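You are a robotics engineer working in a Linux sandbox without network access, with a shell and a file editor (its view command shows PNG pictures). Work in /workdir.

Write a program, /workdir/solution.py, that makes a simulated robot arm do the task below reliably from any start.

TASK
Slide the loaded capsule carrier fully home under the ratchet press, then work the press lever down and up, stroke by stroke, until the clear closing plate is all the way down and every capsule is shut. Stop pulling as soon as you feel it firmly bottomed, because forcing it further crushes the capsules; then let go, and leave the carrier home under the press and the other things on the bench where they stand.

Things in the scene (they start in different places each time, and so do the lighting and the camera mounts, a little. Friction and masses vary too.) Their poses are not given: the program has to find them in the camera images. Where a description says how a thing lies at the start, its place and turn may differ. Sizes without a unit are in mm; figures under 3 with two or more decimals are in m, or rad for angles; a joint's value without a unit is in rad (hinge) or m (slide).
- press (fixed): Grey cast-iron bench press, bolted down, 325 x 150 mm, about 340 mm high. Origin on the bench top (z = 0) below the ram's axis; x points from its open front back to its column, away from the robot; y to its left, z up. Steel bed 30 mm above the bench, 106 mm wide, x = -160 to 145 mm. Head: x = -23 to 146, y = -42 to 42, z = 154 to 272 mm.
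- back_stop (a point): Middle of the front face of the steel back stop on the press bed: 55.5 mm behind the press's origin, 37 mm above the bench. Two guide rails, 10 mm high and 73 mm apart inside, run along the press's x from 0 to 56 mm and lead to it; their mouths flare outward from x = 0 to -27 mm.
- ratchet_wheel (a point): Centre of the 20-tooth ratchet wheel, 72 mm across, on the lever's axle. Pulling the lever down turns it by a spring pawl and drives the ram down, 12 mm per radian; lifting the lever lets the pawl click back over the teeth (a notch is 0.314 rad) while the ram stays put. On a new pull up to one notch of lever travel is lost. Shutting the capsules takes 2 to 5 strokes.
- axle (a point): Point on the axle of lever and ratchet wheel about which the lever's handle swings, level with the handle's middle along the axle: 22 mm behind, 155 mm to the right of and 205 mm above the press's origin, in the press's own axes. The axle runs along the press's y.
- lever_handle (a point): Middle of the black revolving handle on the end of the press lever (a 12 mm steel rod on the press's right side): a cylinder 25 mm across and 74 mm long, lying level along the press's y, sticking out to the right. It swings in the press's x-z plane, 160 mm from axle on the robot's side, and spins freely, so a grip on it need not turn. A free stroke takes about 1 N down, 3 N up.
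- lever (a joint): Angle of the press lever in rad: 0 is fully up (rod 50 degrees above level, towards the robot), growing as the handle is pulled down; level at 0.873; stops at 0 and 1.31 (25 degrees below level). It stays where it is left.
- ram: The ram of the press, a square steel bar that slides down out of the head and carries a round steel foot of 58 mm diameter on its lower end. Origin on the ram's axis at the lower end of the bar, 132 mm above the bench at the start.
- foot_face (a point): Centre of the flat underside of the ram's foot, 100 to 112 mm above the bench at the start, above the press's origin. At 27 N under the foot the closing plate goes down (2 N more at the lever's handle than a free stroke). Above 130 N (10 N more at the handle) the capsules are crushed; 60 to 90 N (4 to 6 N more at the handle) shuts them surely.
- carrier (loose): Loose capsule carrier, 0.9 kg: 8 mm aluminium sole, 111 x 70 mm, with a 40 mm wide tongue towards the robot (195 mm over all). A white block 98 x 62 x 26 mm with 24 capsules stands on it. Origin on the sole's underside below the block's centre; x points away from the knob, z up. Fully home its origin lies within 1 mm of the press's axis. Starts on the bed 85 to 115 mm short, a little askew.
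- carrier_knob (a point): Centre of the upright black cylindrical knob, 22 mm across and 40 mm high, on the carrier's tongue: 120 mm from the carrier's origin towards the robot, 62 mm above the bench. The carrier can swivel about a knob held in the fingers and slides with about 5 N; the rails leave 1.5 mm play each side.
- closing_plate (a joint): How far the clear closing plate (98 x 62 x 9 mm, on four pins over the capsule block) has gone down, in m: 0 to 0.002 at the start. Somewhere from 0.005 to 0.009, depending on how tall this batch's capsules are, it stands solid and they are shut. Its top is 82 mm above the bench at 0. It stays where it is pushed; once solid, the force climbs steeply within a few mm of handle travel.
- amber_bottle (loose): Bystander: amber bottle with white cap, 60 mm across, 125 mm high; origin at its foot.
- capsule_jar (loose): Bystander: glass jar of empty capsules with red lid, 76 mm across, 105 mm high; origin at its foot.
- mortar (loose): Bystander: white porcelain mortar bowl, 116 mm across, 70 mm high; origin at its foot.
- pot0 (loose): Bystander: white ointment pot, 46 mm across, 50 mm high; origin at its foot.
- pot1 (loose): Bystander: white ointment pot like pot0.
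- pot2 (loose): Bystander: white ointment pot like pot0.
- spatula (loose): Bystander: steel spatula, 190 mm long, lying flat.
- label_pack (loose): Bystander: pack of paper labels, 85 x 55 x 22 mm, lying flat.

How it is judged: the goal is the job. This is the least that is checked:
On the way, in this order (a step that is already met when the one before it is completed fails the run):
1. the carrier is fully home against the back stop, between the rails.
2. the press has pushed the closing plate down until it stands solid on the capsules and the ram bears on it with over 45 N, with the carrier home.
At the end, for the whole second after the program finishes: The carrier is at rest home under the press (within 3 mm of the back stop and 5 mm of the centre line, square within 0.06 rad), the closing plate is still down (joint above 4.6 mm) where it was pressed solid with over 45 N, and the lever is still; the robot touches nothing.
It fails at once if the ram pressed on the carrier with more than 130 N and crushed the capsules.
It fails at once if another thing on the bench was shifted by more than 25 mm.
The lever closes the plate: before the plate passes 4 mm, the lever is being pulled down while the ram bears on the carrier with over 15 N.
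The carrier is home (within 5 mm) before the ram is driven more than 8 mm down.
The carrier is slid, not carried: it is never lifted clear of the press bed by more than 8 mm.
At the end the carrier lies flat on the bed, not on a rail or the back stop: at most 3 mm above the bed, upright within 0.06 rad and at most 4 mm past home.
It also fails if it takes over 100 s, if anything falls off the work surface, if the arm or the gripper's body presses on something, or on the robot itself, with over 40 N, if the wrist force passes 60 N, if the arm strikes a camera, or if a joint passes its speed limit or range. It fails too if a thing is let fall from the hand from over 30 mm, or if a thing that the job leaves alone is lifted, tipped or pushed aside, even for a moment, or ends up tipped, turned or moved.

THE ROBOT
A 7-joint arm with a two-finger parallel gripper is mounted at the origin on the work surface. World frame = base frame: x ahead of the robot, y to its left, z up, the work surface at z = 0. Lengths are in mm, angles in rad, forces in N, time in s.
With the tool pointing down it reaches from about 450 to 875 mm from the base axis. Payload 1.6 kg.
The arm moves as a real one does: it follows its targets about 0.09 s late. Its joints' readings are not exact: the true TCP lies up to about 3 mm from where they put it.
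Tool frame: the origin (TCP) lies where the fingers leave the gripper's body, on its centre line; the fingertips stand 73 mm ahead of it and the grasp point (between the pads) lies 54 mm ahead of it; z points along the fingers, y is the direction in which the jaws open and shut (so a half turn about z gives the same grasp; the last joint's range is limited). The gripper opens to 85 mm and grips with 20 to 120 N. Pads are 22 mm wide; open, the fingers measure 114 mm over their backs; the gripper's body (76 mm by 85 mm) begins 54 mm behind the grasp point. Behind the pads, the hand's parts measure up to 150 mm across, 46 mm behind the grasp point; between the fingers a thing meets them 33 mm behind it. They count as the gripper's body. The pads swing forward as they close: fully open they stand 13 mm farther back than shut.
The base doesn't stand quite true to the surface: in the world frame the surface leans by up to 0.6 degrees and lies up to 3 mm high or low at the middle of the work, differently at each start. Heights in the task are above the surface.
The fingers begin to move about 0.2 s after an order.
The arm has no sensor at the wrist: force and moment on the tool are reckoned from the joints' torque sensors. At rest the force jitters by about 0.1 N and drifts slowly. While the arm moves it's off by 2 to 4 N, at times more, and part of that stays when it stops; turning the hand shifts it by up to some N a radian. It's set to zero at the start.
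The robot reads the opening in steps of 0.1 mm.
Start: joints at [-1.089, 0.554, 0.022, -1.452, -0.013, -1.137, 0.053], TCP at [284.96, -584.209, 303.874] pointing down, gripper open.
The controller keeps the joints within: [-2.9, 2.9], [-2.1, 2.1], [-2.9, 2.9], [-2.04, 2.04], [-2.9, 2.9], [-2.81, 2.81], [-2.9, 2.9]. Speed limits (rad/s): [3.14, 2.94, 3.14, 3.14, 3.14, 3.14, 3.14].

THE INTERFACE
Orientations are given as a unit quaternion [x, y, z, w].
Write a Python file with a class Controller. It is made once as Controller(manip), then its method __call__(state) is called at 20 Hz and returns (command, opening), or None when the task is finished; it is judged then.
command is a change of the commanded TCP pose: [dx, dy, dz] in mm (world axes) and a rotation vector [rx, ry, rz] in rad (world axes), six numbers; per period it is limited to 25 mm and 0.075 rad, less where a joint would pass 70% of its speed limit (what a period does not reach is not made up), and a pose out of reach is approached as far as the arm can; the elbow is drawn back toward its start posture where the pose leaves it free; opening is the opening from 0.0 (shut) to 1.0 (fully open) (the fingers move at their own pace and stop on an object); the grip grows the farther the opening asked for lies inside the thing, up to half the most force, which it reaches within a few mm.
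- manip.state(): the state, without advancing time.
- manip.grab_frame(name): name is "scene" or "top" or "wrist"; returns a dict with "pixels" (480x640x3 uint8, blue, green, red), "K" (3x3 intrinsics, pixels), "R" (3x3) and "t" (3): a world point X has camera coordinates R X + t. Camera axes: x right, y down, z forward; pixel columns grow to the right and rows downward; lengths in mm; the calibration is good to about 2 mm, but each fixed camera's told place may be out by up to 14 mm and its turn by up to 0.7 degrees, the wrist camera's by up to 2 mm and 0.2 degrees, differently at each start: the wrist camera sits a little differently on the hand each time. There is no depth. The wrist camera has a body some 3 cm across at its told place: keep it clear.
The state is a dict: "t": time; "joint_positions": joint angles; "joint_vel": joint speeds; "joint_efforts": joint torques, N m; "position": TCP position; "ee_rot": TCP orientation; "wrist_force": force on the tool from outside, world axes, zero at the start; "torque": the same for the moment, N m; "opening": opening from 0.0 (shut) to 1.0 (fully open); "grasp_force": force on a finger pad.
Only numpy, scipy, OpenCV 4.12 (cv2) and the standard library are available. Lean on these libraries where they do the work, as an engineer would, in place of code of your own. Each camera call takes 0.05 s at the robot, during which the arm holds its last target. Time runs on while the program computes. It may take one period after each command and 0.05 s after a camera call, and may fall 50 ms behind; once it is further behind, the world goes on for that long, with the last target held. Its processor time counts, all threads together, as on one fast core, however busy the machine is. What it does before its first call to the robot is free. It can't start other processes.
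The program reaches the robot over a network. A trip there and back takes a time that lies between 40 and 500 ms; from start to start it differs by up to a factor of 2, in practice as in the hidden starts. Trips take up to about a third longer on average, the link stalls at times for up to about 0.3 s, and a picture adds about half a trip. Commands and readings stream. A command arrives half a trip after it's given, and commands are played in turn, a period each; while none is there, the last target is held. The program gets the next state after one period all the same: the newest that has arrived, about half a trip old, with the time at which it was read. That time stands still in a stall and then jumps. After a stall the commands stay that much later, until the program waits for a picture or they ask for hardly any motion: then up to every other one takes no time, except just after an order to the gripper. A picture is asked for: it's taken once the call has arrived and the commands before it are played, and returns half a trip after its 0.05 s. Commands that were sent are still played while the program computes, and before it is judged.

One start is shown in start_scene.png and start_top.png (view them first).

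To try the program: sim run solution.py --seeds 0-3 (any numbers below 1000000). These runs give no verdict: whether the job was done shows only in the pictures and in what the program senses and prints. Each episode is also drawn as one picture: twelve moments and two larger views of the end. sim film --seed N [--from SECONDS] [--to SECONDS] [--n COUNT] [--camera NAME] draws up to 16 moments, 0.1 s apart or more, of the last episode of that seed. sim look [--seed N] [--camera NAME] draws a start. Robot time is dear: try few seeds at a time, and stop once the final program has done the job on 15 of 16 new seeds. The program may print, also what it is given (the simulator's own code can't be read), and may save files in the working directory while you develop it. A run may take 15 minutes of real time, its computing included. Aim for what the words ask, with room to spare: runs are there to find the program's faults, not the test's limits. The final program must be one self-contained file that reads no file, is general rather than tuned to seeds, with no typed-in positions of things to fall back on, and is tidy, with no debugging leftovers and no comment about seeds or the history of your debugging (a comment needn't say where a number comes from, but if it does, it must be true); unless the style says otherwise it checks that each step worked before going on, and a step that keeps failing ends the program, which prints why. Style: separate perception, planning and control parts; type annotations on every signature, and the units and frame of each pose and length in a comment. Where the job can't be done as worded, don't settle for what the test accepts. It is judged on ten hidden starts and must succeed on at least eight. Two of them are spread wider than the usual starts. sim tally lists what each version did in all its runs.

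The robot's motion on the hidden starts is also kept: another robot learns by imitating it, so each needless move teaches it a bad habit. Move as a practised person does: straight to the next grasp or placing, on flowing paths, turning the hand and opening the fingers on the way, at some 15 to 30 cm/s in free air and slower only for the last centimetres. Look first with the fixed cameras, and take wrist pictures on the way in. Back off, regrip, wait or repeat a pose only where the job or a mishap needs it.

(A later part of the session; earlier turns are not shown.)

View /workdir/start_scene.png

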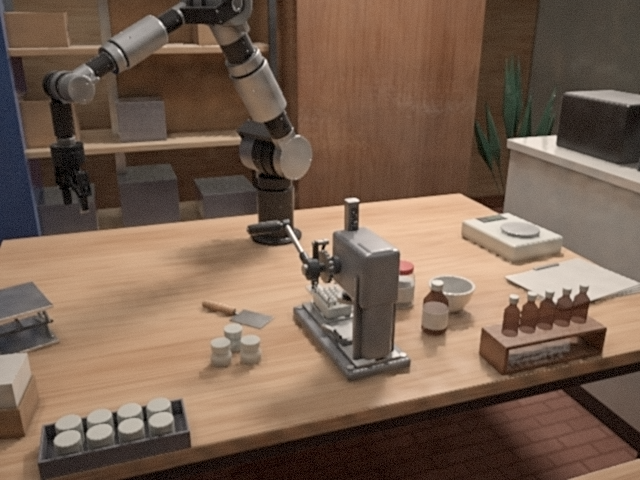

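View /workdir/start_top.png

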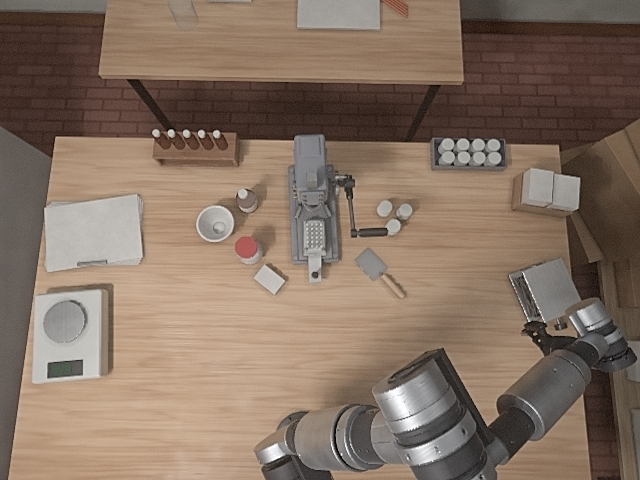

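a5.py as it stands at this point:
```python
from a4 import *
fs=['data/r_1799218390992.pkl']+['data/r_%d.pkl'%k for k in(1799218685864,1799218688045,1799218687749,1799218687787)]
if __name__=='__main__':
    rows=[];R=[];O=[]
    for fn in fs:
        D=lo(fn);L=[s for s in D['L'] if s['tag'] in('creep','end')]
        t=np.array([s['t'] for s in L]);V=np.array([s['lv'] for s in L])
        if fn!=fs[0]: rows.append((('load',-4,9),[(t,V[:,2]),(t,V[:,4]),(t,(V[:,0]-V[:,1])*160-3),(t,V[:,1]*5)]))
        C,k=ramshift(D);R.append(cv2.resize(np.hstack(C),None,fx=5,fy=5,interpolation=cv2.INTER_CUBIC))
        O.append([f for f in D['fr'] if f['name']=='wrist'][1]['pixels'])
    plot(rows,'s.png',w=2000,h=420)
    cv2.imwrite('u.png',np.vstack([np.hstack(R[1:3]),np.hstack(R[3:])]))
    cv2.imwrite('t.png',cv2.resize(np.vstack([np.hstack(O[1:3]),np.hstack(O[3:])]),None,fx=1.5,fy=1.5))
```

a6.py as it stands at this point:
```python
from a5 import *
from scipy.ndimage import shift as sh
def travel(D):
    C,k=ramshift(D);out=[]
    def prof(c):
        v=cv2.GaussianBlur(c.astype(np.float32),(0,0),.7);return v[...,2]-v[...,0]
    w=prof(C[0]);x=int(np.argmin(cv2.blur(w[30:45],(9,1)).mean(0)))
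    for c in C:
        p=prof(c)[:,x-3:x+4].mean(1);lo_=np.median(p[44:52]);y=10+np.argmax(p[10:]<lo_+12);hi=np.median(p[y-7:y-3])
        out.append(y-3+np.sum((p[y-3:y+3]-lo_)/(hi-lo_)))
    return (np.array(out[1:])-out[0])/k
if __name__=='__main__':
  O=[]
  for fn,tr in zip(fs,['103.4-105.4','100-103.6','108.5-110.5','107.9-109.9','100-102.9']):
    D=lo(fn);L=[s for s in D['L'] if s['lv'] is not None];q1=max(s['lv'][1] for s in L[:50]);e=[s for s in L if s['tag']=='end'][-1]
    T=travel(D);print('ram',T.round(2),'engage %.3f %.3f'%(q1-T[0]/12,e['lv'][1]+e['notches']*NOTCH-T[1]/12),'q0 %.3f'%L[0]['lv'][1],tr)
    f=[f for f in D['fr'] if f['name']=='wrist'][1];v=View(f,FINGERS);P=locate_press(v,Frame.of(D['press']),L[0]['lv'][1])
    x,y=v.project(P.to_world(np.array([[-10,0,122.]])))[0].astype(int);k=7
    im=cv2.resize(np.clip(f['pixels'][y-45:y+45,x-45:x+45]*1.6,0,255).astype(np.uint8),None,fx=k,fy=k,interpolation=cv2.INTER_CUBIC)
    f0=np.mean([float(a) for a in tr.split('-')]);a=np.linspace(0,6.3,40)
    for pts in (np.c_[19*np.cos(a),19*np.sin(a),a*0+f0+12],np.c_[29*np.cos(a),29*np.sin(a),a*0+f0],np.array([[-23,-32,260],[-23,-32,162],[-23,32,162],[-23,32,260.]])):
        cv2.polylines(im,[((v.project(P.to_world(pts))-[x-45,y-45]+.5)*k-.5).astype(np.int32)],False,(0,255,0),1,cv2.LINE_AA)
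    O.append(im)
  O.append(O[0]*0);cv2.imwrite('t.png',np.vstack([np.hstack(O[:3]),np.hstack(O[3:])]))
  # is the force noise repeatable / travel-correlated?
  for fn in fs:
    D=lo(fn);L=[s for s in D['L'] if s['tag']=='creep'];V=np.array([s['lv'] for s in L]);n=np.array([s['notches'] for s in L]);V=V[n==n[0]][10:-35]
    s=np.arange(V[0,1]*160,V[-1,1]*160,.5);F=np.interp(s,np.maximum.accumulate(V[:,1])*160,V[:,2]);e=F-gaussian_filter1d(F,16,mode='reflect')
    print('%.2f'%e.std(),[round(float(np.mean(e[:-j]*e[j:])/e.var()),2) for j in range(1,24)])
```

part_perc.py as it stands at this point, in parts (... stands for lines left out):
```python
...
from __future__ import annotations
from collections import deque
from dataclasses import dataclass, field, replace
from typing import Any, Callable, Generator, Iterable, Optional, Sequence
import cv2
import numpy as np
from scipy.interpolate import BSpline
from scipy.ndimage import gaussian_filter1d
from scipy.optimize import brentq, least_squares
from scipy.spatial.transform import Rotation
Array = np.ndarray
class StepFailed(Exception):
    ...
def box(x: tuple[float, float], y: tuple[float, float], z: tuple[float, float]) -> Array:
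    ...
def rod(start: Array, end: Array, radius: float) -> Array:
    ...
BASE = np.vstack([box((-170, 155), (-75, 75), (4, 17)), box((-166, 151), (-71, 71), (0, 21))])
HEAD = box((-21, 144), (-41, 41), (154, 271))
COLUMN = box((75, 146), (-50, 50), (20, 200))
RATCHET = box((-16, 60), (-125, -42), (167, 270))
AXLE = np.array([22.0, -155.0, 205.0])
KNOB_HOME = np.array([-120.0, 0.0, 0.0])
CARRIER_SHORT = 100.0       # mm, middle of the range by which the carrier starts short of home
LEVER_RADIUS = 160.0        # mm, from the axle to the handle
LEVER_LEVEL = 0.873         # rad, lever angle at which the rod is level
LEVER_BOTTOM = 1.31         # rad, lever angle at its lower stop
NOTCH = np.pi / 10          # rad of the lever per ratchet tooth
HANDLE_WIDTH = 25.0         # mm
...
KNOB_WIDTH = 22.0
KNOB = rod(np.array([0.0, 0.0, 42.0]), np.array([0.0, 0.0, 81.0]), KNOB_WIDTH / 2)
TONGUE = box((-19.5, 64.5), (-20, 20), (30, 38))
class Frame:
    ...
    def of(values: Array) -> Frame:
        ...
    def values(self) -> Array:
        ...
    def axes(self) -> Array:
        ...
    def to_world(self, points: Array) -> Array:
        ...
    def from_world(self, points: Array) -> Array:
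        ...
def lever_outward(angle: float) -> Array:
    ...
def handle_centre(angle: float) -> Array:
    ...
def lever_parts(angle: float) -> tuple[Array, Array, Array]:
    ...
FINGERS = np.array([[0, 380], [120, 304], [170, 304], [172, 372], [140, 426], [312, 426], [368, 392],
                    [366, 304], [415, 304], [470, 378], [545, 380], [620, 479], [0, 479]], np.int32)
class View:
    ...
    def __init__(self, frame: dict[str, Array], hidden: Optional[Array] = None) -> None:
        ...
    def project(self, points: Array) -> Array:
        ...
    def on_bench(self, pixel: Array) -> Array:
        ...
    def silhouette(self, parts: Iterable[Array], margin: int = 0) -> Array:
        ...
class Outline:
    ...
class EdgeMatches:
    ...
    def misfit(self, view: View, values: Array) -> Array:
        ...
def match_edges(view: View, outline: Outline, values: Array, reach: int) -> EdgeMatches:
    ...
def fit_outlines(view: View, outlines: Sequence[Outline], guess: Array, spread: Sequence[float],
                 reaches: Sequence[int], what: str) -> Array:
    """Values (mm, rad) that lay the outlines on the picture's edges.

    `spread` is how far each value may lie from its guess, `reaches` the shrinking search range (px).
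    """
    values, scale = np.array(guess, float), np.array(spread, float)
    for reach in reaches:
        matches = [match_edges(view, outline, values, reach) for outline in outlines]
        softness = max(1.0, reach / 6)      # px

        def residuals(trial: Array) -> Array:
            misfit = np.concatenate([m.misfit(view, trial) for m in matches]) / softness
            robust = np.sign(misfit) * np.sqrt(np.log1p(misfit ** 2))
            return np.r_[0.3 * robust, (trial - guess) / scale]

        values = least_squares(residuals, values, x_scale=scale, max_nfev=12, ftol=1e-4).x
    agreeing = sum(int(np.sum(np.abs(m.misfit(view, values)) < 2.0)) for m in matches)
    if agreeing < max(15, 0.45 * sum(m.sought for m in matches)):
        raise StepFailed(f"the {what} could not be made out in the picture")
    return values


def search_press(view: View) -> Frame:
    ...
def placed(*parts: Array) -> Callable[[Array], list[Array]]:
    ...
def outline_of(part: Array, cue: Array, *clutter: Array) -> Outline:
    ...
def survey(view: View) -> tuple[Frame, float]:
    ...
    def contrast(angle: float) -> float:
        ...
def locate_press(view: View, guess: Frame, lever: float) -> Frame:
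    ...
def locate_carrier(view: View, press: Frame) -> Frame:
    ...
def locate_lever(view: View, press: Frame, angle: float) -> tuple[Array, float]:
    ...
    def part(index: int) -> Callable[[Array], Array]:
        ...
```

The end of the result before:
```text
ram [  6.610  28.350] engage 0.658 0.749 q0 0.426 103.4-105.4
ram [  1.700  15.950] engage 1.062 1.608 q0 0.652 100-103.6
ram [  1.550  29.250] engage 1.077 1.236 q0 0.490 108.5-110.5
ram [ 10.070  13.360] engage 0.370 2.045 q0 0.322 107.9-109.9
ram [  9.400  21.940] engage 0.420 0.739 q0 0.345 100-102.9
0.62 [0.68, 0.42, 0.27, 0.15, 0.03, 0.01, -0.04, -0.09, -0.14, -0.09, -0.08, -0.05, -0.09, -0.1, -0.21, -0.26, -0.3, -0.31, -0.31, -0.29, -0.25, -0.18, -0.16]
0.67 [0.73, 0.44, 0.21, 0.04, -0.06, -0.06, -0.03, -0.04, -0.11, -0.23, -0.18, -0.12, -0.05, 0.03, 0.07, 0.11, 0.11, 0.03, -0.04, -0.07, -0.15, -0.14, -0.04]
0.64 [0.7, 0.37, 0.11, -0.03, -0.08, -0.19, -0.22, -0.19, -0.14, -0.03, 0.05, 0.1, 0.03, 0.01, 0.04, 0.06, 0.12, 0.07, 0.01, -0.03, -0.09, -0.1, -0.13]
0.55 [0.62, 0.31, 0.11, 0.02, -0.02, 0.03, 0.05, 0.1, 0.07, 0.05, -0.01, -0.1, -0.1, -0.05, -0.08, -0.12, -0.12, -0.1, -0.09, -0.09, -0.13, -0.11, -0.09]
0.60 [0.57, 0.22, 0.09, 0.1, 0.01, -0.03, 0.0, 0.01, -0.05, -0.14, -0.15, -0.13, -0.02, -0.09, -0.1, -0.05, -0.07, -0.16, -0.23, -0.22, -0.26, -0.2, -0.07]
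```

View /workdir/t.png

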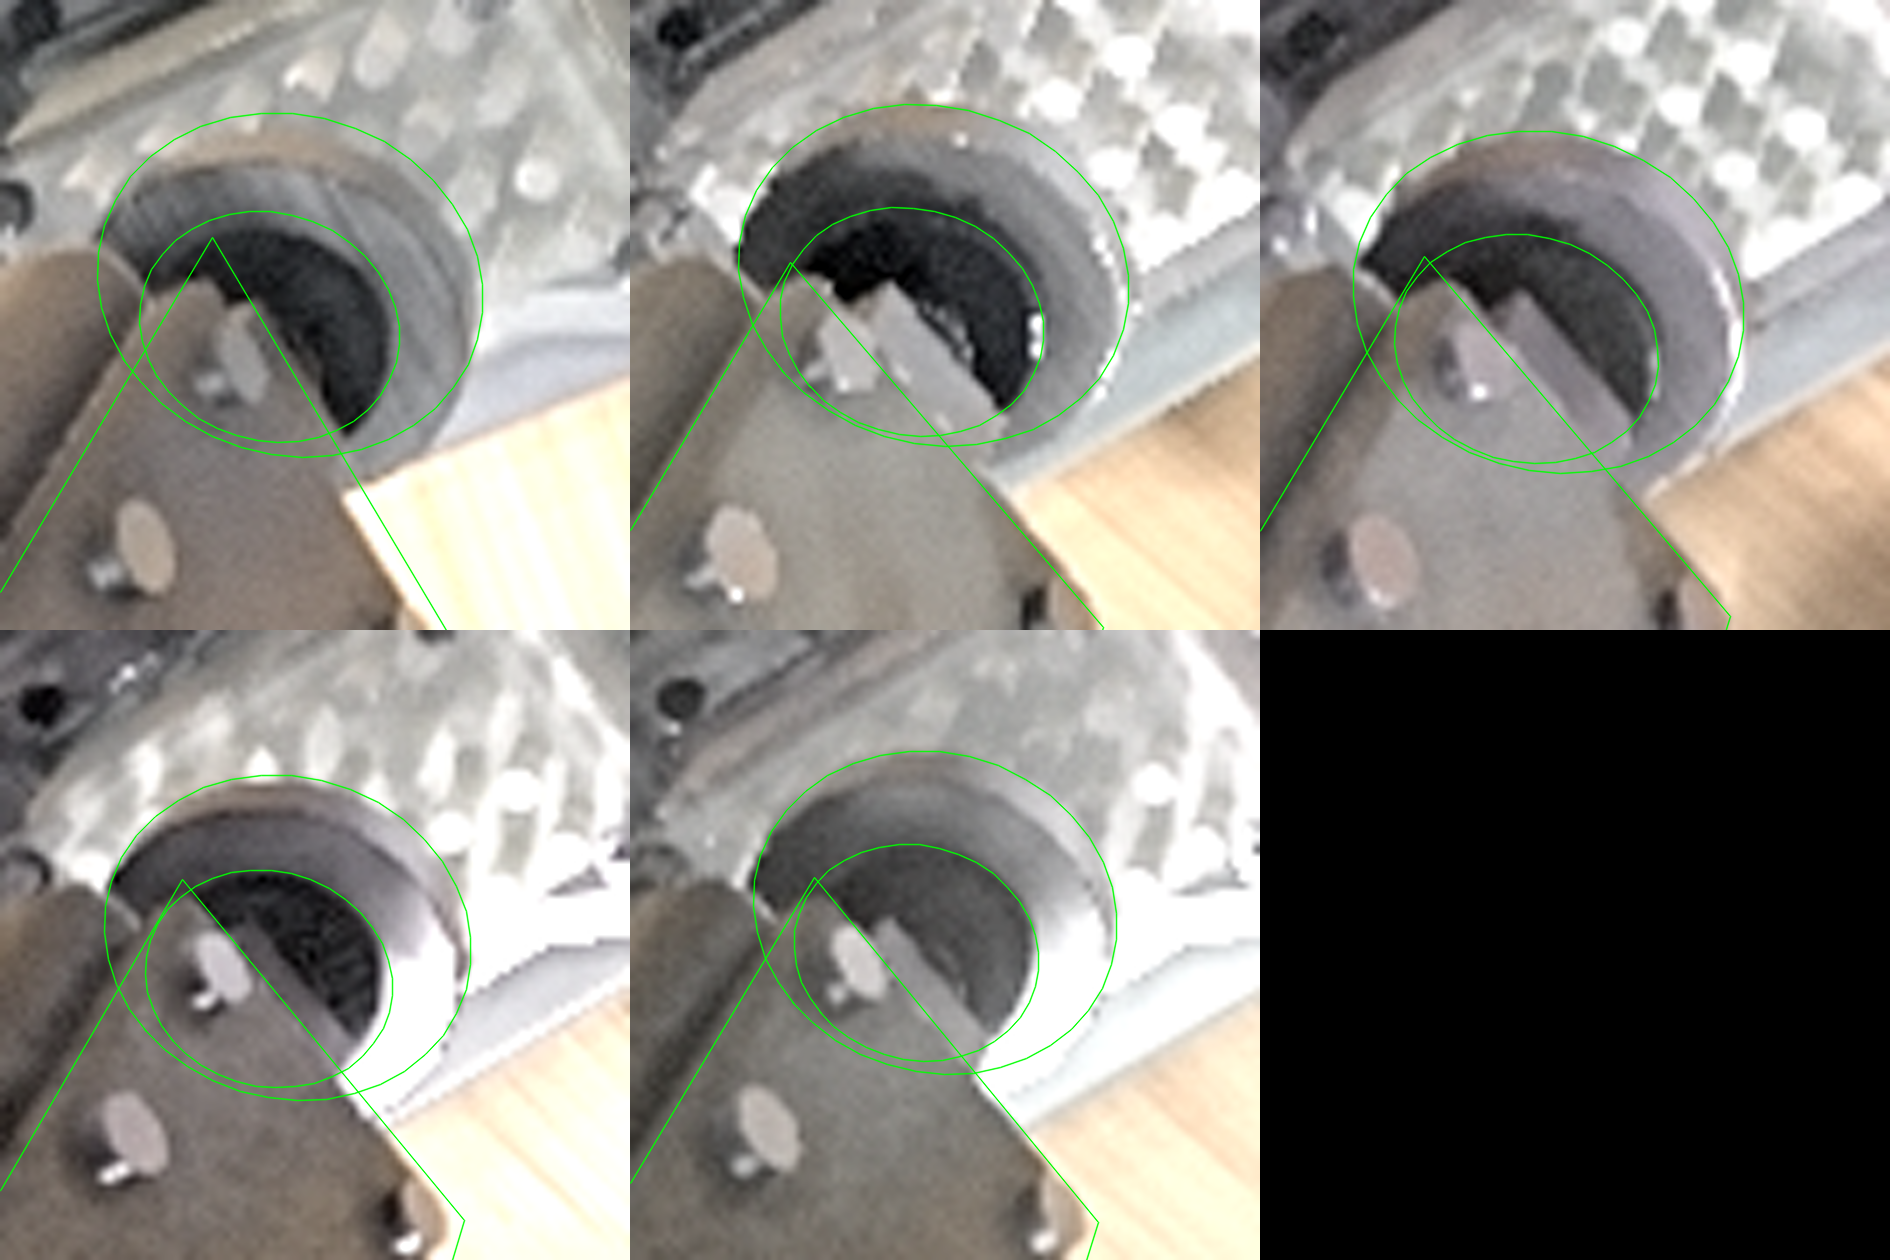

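```bash
cd /workdir; cat > a6.py <<'E'
from a5 import *
def travel(D):
    C,k=ramshift(D);U=[cv2.resize(c.astype(np.float32),None,fx=8,fy=8,interpolation=cv2.INTER_CUBIC) for c in C]
    # ram column and top in the last picture, where the ground is the plain bench
    w=cv2.GaussianBlur(U[-1][...,2]-U[-1][...,0],(0,0),4);g=w<0.55*np.median(w[300:380,:60])
    top=None
    for y in range(200,480):
        r=np.nonzero(g[y,100:320])[0]
        if len(r)>60: top=y;x=int(r.mean())+100;break
    T=U[-1][top+14:top+95,x-36:x+36];ys=[]
    for u in U:
        r=cv2.matchTemplate(u[:,x-48:x+56],T,cv2.TM_SQDIFF)[150:top+40];ys.append(cv2.minMaxLoc(r)[2][1])
    return (np.array(ys[1:])-ys[0])/8/k
if __name__=='__main__':
  for fn in fs:
    D=lo(fn);L=[s for s in D['L'] if s['lv'] is not None];q1=max(s['lv'][1] for s in L[:50]);e=[s for s in L if s['tag']=='end'][-1]
    T=travel(D);print('ram',T.round(2),'engage %.3f %.3f'%(q1-T[0]/12,e['lv'][1]+e['notches']*NOTCH-T[1]/12),'q0 %.3f'%L[0]['lv'][1])
E
python3 a6.py
cat > a7.py <<'E'
from a5 import *
RAM=box((-12,12),(-12,12),(132,160))
COVER=box((-23,0),(-31,31),(160,262))
def locate_foot(view,press):
    def hub(v): return press.to_world(rod(np.array([v[0],v[1],v[2]+12]),np.array([v[0],v[1],v[2]+15]),18.5))
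    sh=lambda p:(lambda v:press.to_world(p+[v[0],v[1],0]))
    ram,cover=sh(RAM),sh(COVER)
    head=sh(box((-12,144),(-42,42),(154,272)))
    rear=lambda v:press.to_world(box((0,40),(-40,40),(v[2]+12,v[2]+12))+[v[0],v[1],0])
    lin=np.exp(view.lightness*10)/1500
    out=[Outline(hub,lin,lambda v:[ram(v),cover(v),rear(v)]),Outline(ram,-lin,lambda v:[sh(box((-5,30),(-25,25),(132,200)))(v)])]
    v=fit_outlines(view,out,np.array([0,0,106.]),(3,3,8),(7,4,2),'foot')
    return v,[hub(v),ram(v),cover(v)]
if __name__=='__main__':
  O=[]
  for fn,tr in zip(fs,['103.4-105.4','100-103.6','108.5-110.5','107.9-109.9','100-102.9']):
    D=lo(fn);L=[s for s in D['L'] if s['lv'] is not None]
    f=[f for f in D['fr'] if f['name']=='wrist'][1];v=View(f,FINGERS);P=locate_press(v,Frame.of(D['press']),L[0]['lv'][1])
    x,y=v.project(P.to_world(np.array([[-10,0,122.]])))[0].astype(int);k=7
    im=cv2.resize(np.clip(f['pixels'][y-45:y+45,x-45:x+45]*1.6,0,255).astype(np.uint8),None,fx=k,fy=k,interpolation=cv2.INTER_CUBIC)
    try: r,parts=locate_foot(v,P);print(r,tr)
    except StepFailed as e: print(e);parts=[]
    for pts in parts:
        cv2.polylines(im,[cv2.convexHull(((v.project(pts)-[x-45,y-45]+.5)*k-.5).astype(np.int32))],True,(0,255,0),1,cv2.LINE_AA)
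    O.append(im)
  O.append(O[0]*0);cv2.imwrite('t.png',np.vstack([np.hstack(O[:3]),np.hstack(O[3:])]))
E
sed -i 's/max(15, 0.45/max(10, 0.45/' part_perc.py; python3 a7.py
```

View /workdir/t.png

```text
ram [  6.650  27.690] engage 0.655 0.804 q0 0.426
ram [  5.870  27.130] engage 0.713 0.676 q0 0.652
ram [  6.100  36.040] engage 0.698 0.670 q0 0.490
ram [  9.610  32.320] engage 0.409 0.464 q0 0.322
ram [  9.480  25.580] engage 0.413 0.436 q0 0.345
[   1.688    0.979  103.984] 103.4-105.4
[ -0.839  -0.545 105.882] 100-103.6
[ -0.142  -0.461 105.326] 108.5-110.5
[  1.354  -0.023 106.212] 107.9-109.9
[ 0.410 -0.559 99.173] 100-102.9
```

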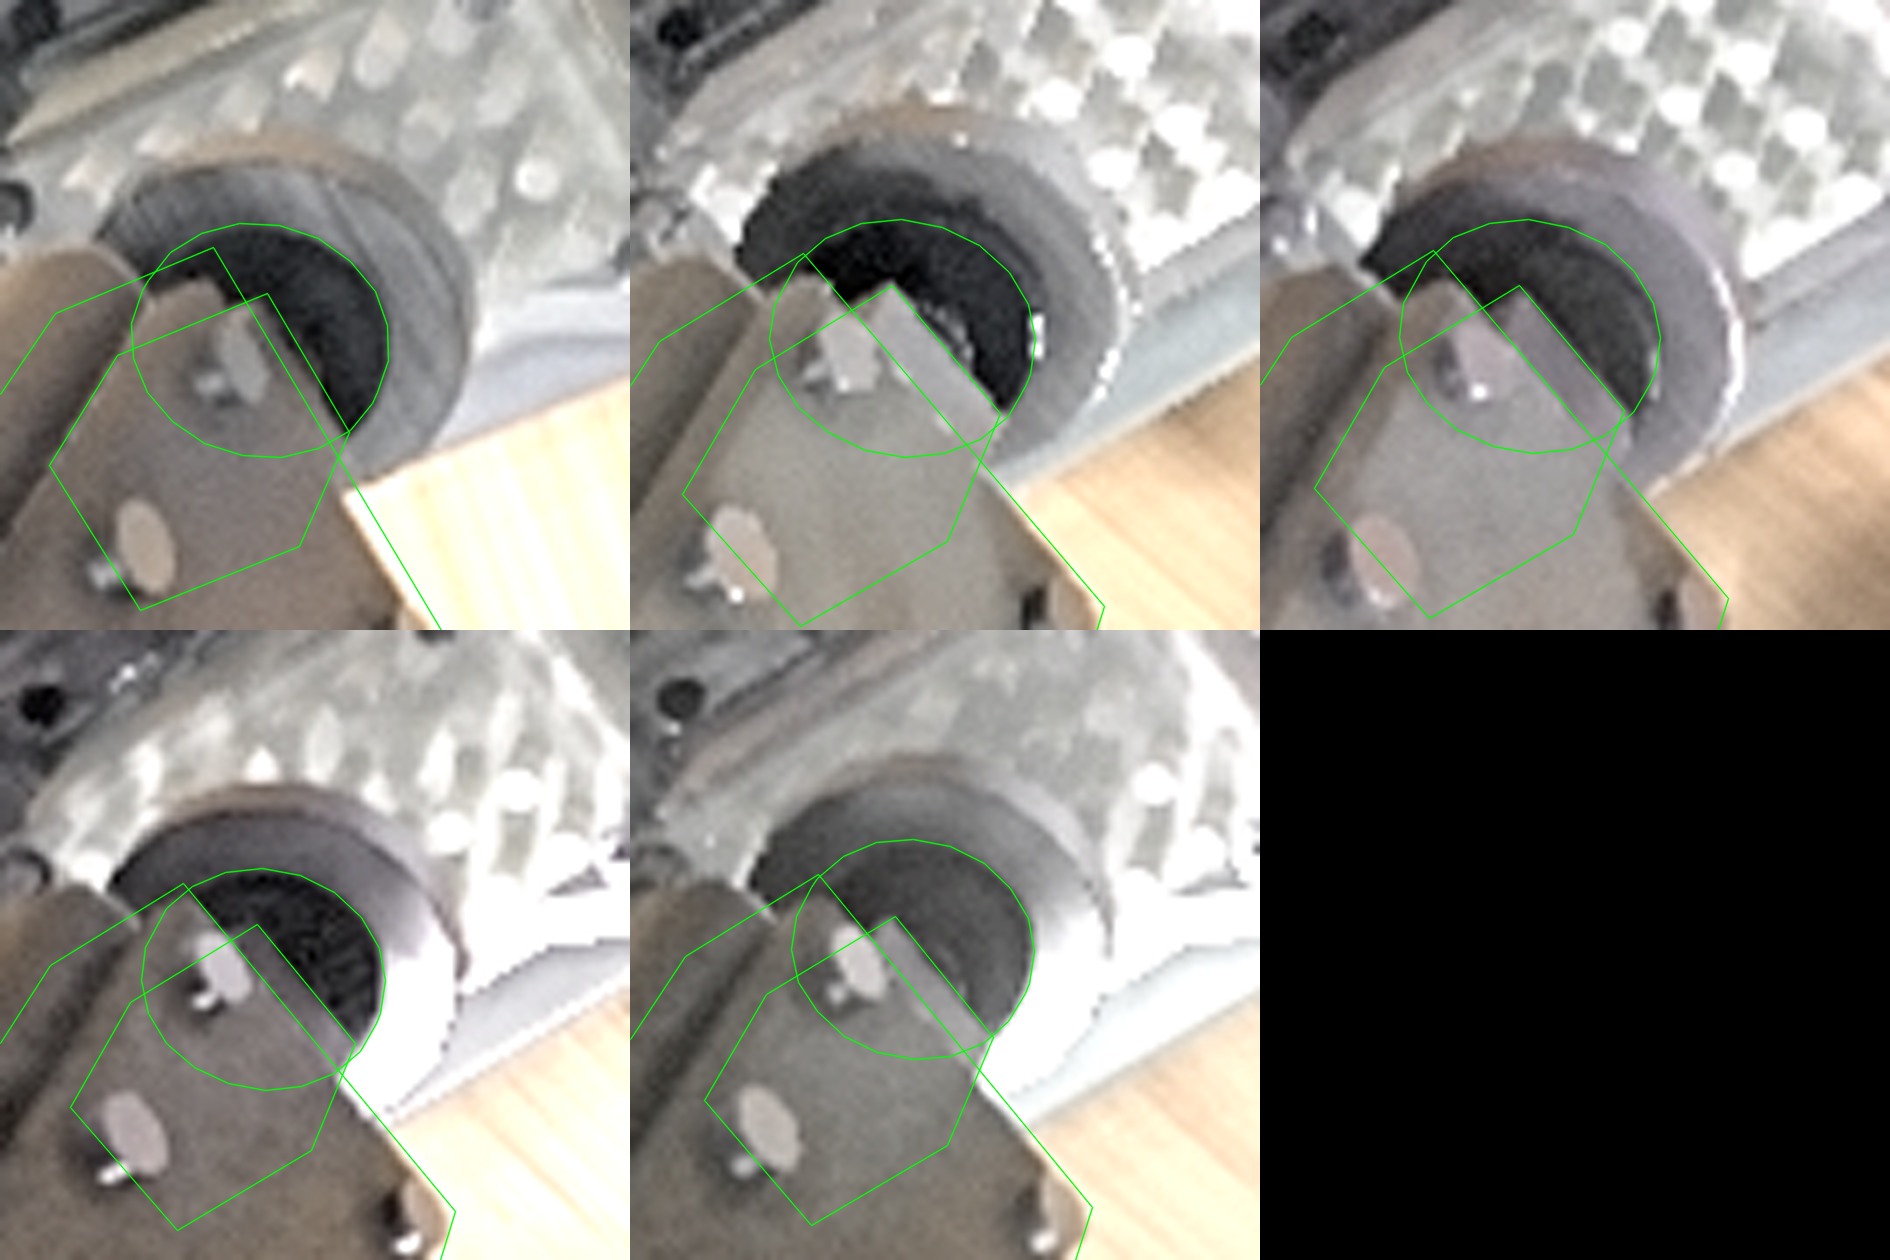

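```bash
cd /workdir; cat > a8.py <<'E'
from a5 import *
rows=[]
for fn in fs:
    D=lo(fn);L=[s for s in D['L'] if s['lv'] is not None];V=np.array([s['lv'] for s in L]);t=np.array([s['t'] for s in L]);tag=np.array([s['tag'] for s in L]);n=np.array([s['notches'] for s in L])
    vm=np.gradient(V[:,1]*160)/.05;vc=np.gradient(V[:,0]*160)/.05
    fast=(vm>30)&(t<t[tag=='creep'][0]+.3);slow=(tag=='creep')&(vm>1)&(vm<14)&(n==n[tag=='creep'][0]);slow2=(tag=='creep')&(vm>1)&(vm<14)&(n>n[tag=='creep'][0])
    o=np.argsort(V[fast,1]);S=[(V[fast,1][o],V[fast,2][o]),(V[slow,1],gaussian_filter1d(V[slow,2],8))]
    if slow2.sum()>3:S.append((V[slow2,1],gaussian_filter1d(V[slow2,2],4)))
    rows.append((('load',-3,7),S))
    cr=(np.abs(vm-vc)<12)&(np.abs(vm)>80);d=((V[:,0]-V[:,1])*160/vc)[cr];dt=np.diff([s['t'] for s in D['L']])
    print('delay',np.round(d[::4],2).tolist(),'stalls',np.round(dt[dt>.12],2).tolist(),(dt==0).sum())
plot(rows,'s.png',h=300)
L,_=load();i=[k for k,s in enumerate(L) if 36.6<s['t']<38.2];P=Frame.of(_['x']['press'])
for k in i: print('%.2f %.2f'%(L[k]['t'],np.linalg.norm(L[k]['cmd'][:3]-gp(L[k]))),end=' | ')
E
python3 a8.py
```

View /workdir/s.png

```text
delay [0.25, 0.25, 0.25, 0.25, 0.24, 0.23, 0.25, 0.25, 0.23, 0.23] stalls [0.49, 0.27, 0.25, 0.25, 0.14, 0.25] 2
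delay [0.4, 0.37, 0.29, 0.32, 0.34] stalls [0.68, 0.3, 0.21, 0.48, 0.12, 0.37, 0.17, 0.18, 0.16, 0.18, 0.26, 0.32] 17
delay [0.29, 0.27, 0.27, 0.25, 0.28, 0.29, 0.35, 0.37] stalls [0.53, 0.33, 0.2, 0.52, 0.3, 0.23, 0.23, 0.15, 0.17, 0.18, 0.28] 22
delay [0.31, 0.3, 0.3, 0.3, 0.24, 0.24, 0.25, 0.24, 0.31, 0.31, 0.24, 0.28] stalls [0.53, 0.24, 0.28, 0.16, 0.27, 0.16, 0.22, 0.13, 0.28, 0.25] 13
delay [0.35, 0.3, 0.31, 0.3, 0.29, 0.31, 0.29, 0.3] stalls [0.62, 0.18, 0.4, 0.25, 0.62, 0.16, 0.32, 0.12, 0.22, 0.17, 0.27, 0.31] 20
36.62 6.06 | 36.68 6.00 | 36.73 6.08 | 36.79 5.98 | 36.82 6.20 | 36.89 6.01 | 36.93 6.09 | 36.95 6.43 | 36.95 6.91 | 36.95 7.41 | 36.95 7.92 | 37.18 6.31 | 37.24 6.64 | 37.29 7.01 | 37.33 7.31 | 37.38 7.40 | 37.44 7.31 | 37.48 7.41 | 37.52 7.47 | 37.58 7.41 | 37.64 7.36 | 37.68 7.45 | 37.73 7.47 | 37.78 7.48 | 37.83 7.50 | 37.88 7.57 | 37.92 7.60 | 37.98 7.60 | 38.03 7.54 | 38.07 7.69 | 38.13 7.57 | 38.17 7.67 | 
/workdir/a8.py:10: RuntimeWarning: divide by zero encountered in divide
  cr=(np.abs(vm-vc)<12)&(np.abs(vm)>80);d=((V[:,0]-V[:,1])*160/vc)[cr];dt=np.diff([s['t'] for s in D['L']])
```

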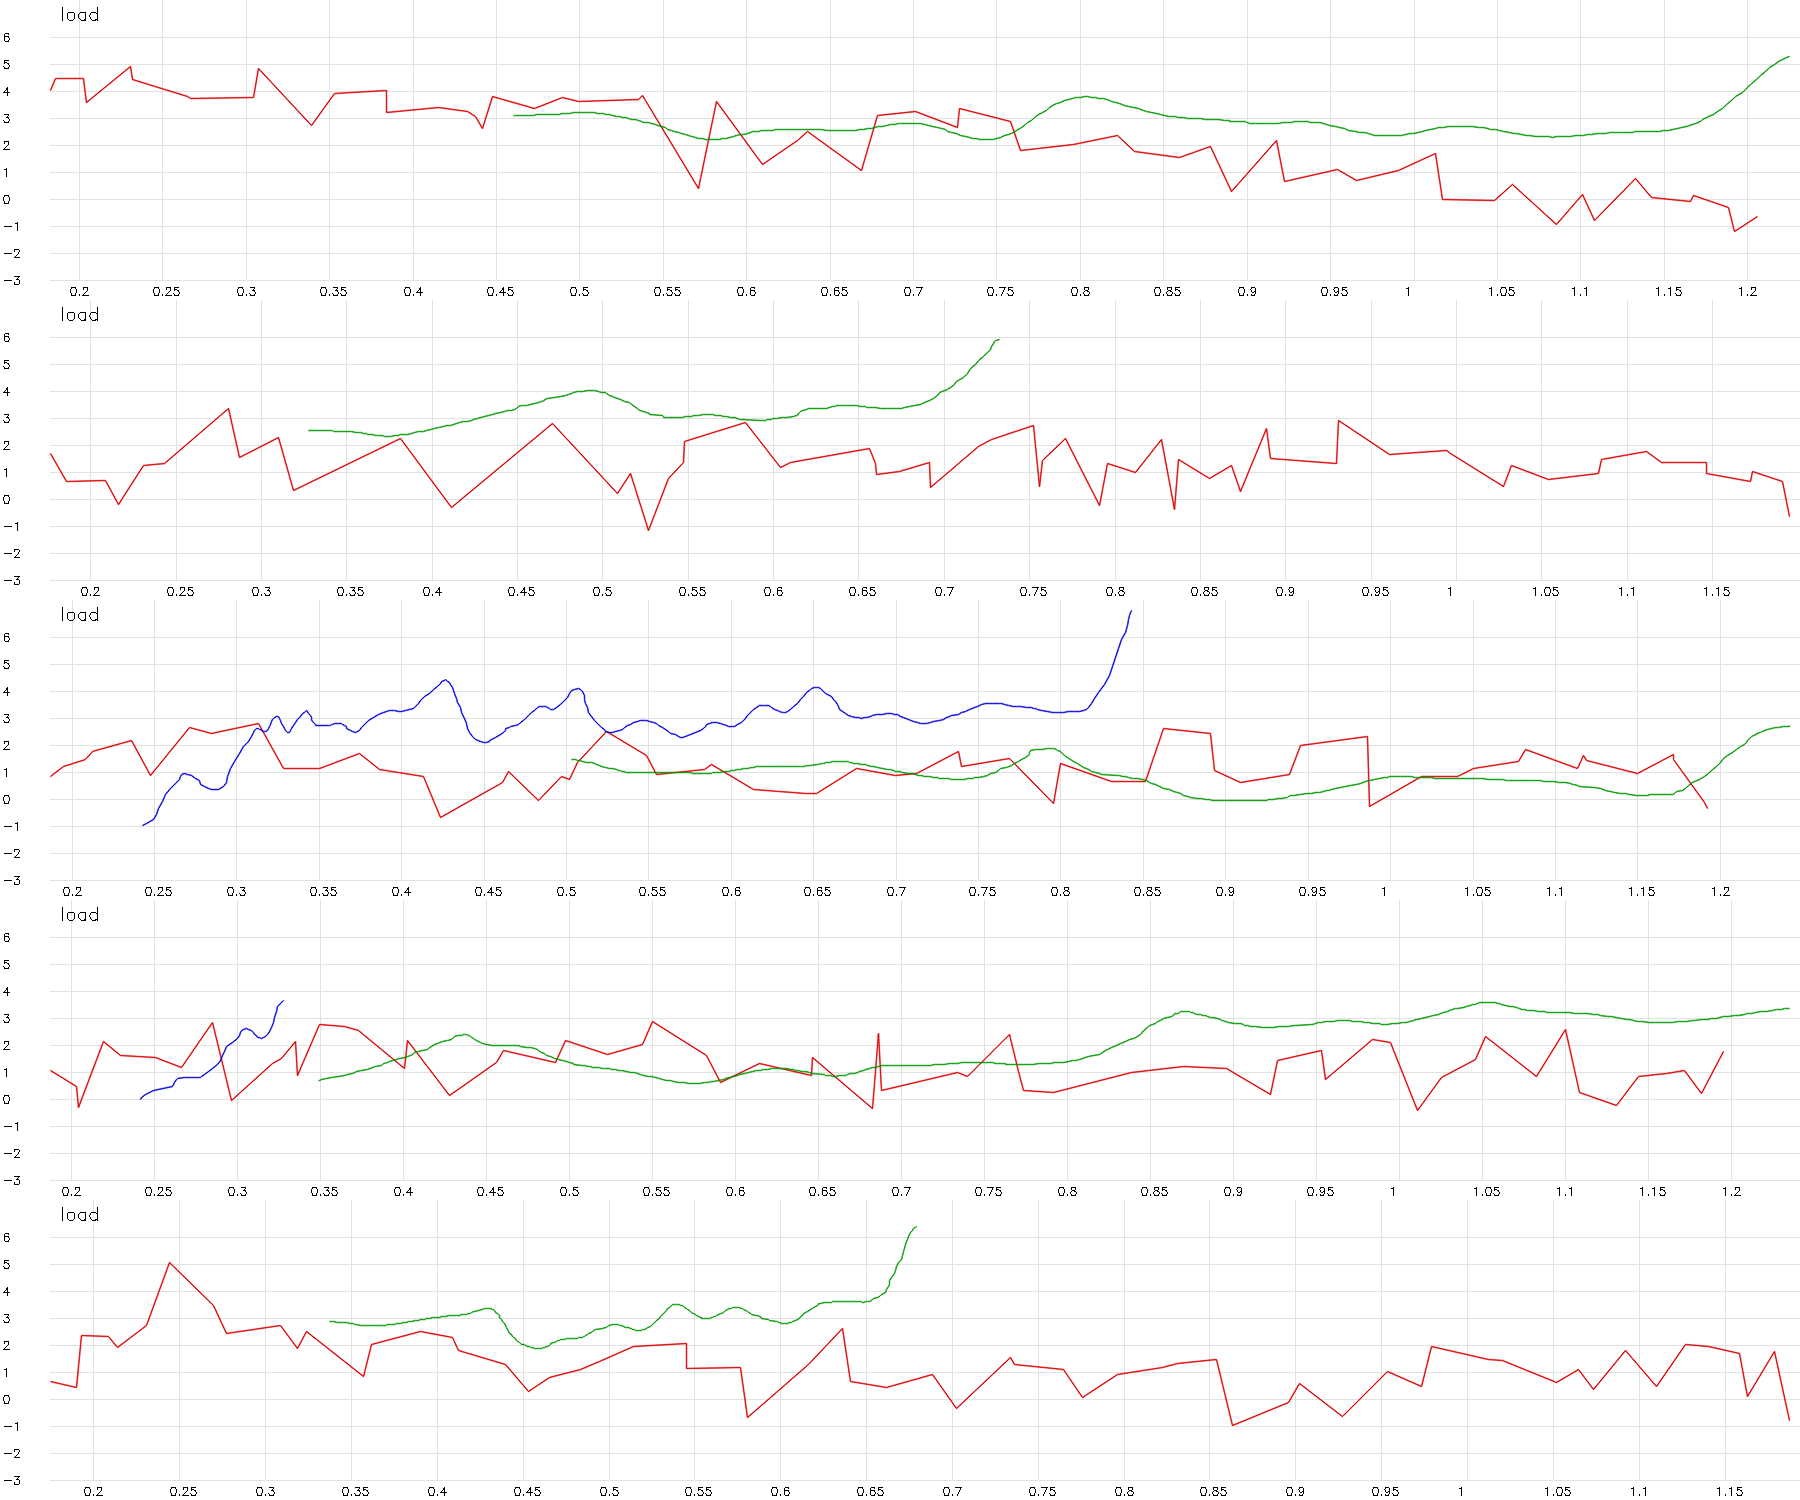

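```bash
cd /workdir; cat > a9.py <<'E'
from a5 import *
import part_perc as pp
DD=[lo(fn) for fn in fs];O=[]
for zl,ins in ((4,0),(10,0),(15,0),(19,0),(15,1),(10,1)):
    pp.BASE=np.vstack([box((-170+ins,155-ins),(-75+ins,75-ins),(zl,max(17,zl))),box((-166,151),(-71,71),(21,21))]);R=[]
    for D in DD:
        W=[View(f,FINGERS) for f in D['fr'] if f['name']=='wrist'];L=D['L'];q=[s for s in L if s['lv'] is not None][0]['lv'][1];P0=Frame.of(D['press'])
        A=locate_press(W[0],P0,q);B=locate_press(W[1],P0,q);C=locate_carrier(W[0],A)
        seat=gp([s for s in L if s['tag']=='rel'][0]);g=gp([s for s in L if s['tag']=='slide'][0]);
        cw=np.array(L[-1]['lv'][6:9])
        R.append(np.r_[A.from_world(B.origin),(B.yaw-A.yaw)*100,A.from_world(seat)[0]+120,A.from_world(C.origin)[0],A.origin[2]])
    R=np.array(R);print(zl,ins,R.mean(0),R.std(0))
for D in DD[:4]:
    f=[f for f in D['fr'] if f['name']=='wrist'][0];v=View(f);x,y=v.project(Frame.of(D['press']).to_world(np.array([[-170,0,10.]])))[0].astype(int)
    O.append(np.vstack([cv2.resize(i[y-80:y+80,x-80:x+80],None,fx=3,fy=3,interpolation=cv2.INTER_CUBIC) for i in (f['pixels'],cv2.cvtColor(np.clip(v.warmth*1500+60,0,255).astype(np.uint8),cv2.COLOR_GRAY2BGR))]))
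cv2.imwrite('t.png',np.hstack(O))
E
python3 a9.py
```

View /workdir/t.png

```text
4 0 [  -3.142   -1.548    0.075   -0.547   -4.202 -225.551   -1.397] [ 1.832  1.040  0.697  0.485  1.528  7.331  2.564]
10 0 [  -1.816   -1.555    0.143   -0.375   -2.370 -223.733   -1.111] [ 1.646  0.987  0.697  0.431  1.604  7.168  2.618]
15 0 [  -0.625   -1.557    0.220   -0.226   -0.812 -222.186   -0.890] [ 1.519  0.984  0.821  0.400  1.632  7.107  2.695]
19 0 [   0.154   -2.067    0.768   -0.377    0.238 -221.053   -1.732] [ 1.463  0.907  0.832  0.414  1.668  7.080  2.666]
15 1 [  -0.213   -0.329   -0.837    0.234    0.806 -220.806    1.044] [ 1.371  1.054  0.884  0.309  1.467  7.012  2.248]
10 1 [  -1.415   -0.388   -0.830    0.179   -0.769 -222.359    0.900] [ 1.459  1.072  0.663  0.371  1.415  7.029  2.215]
```

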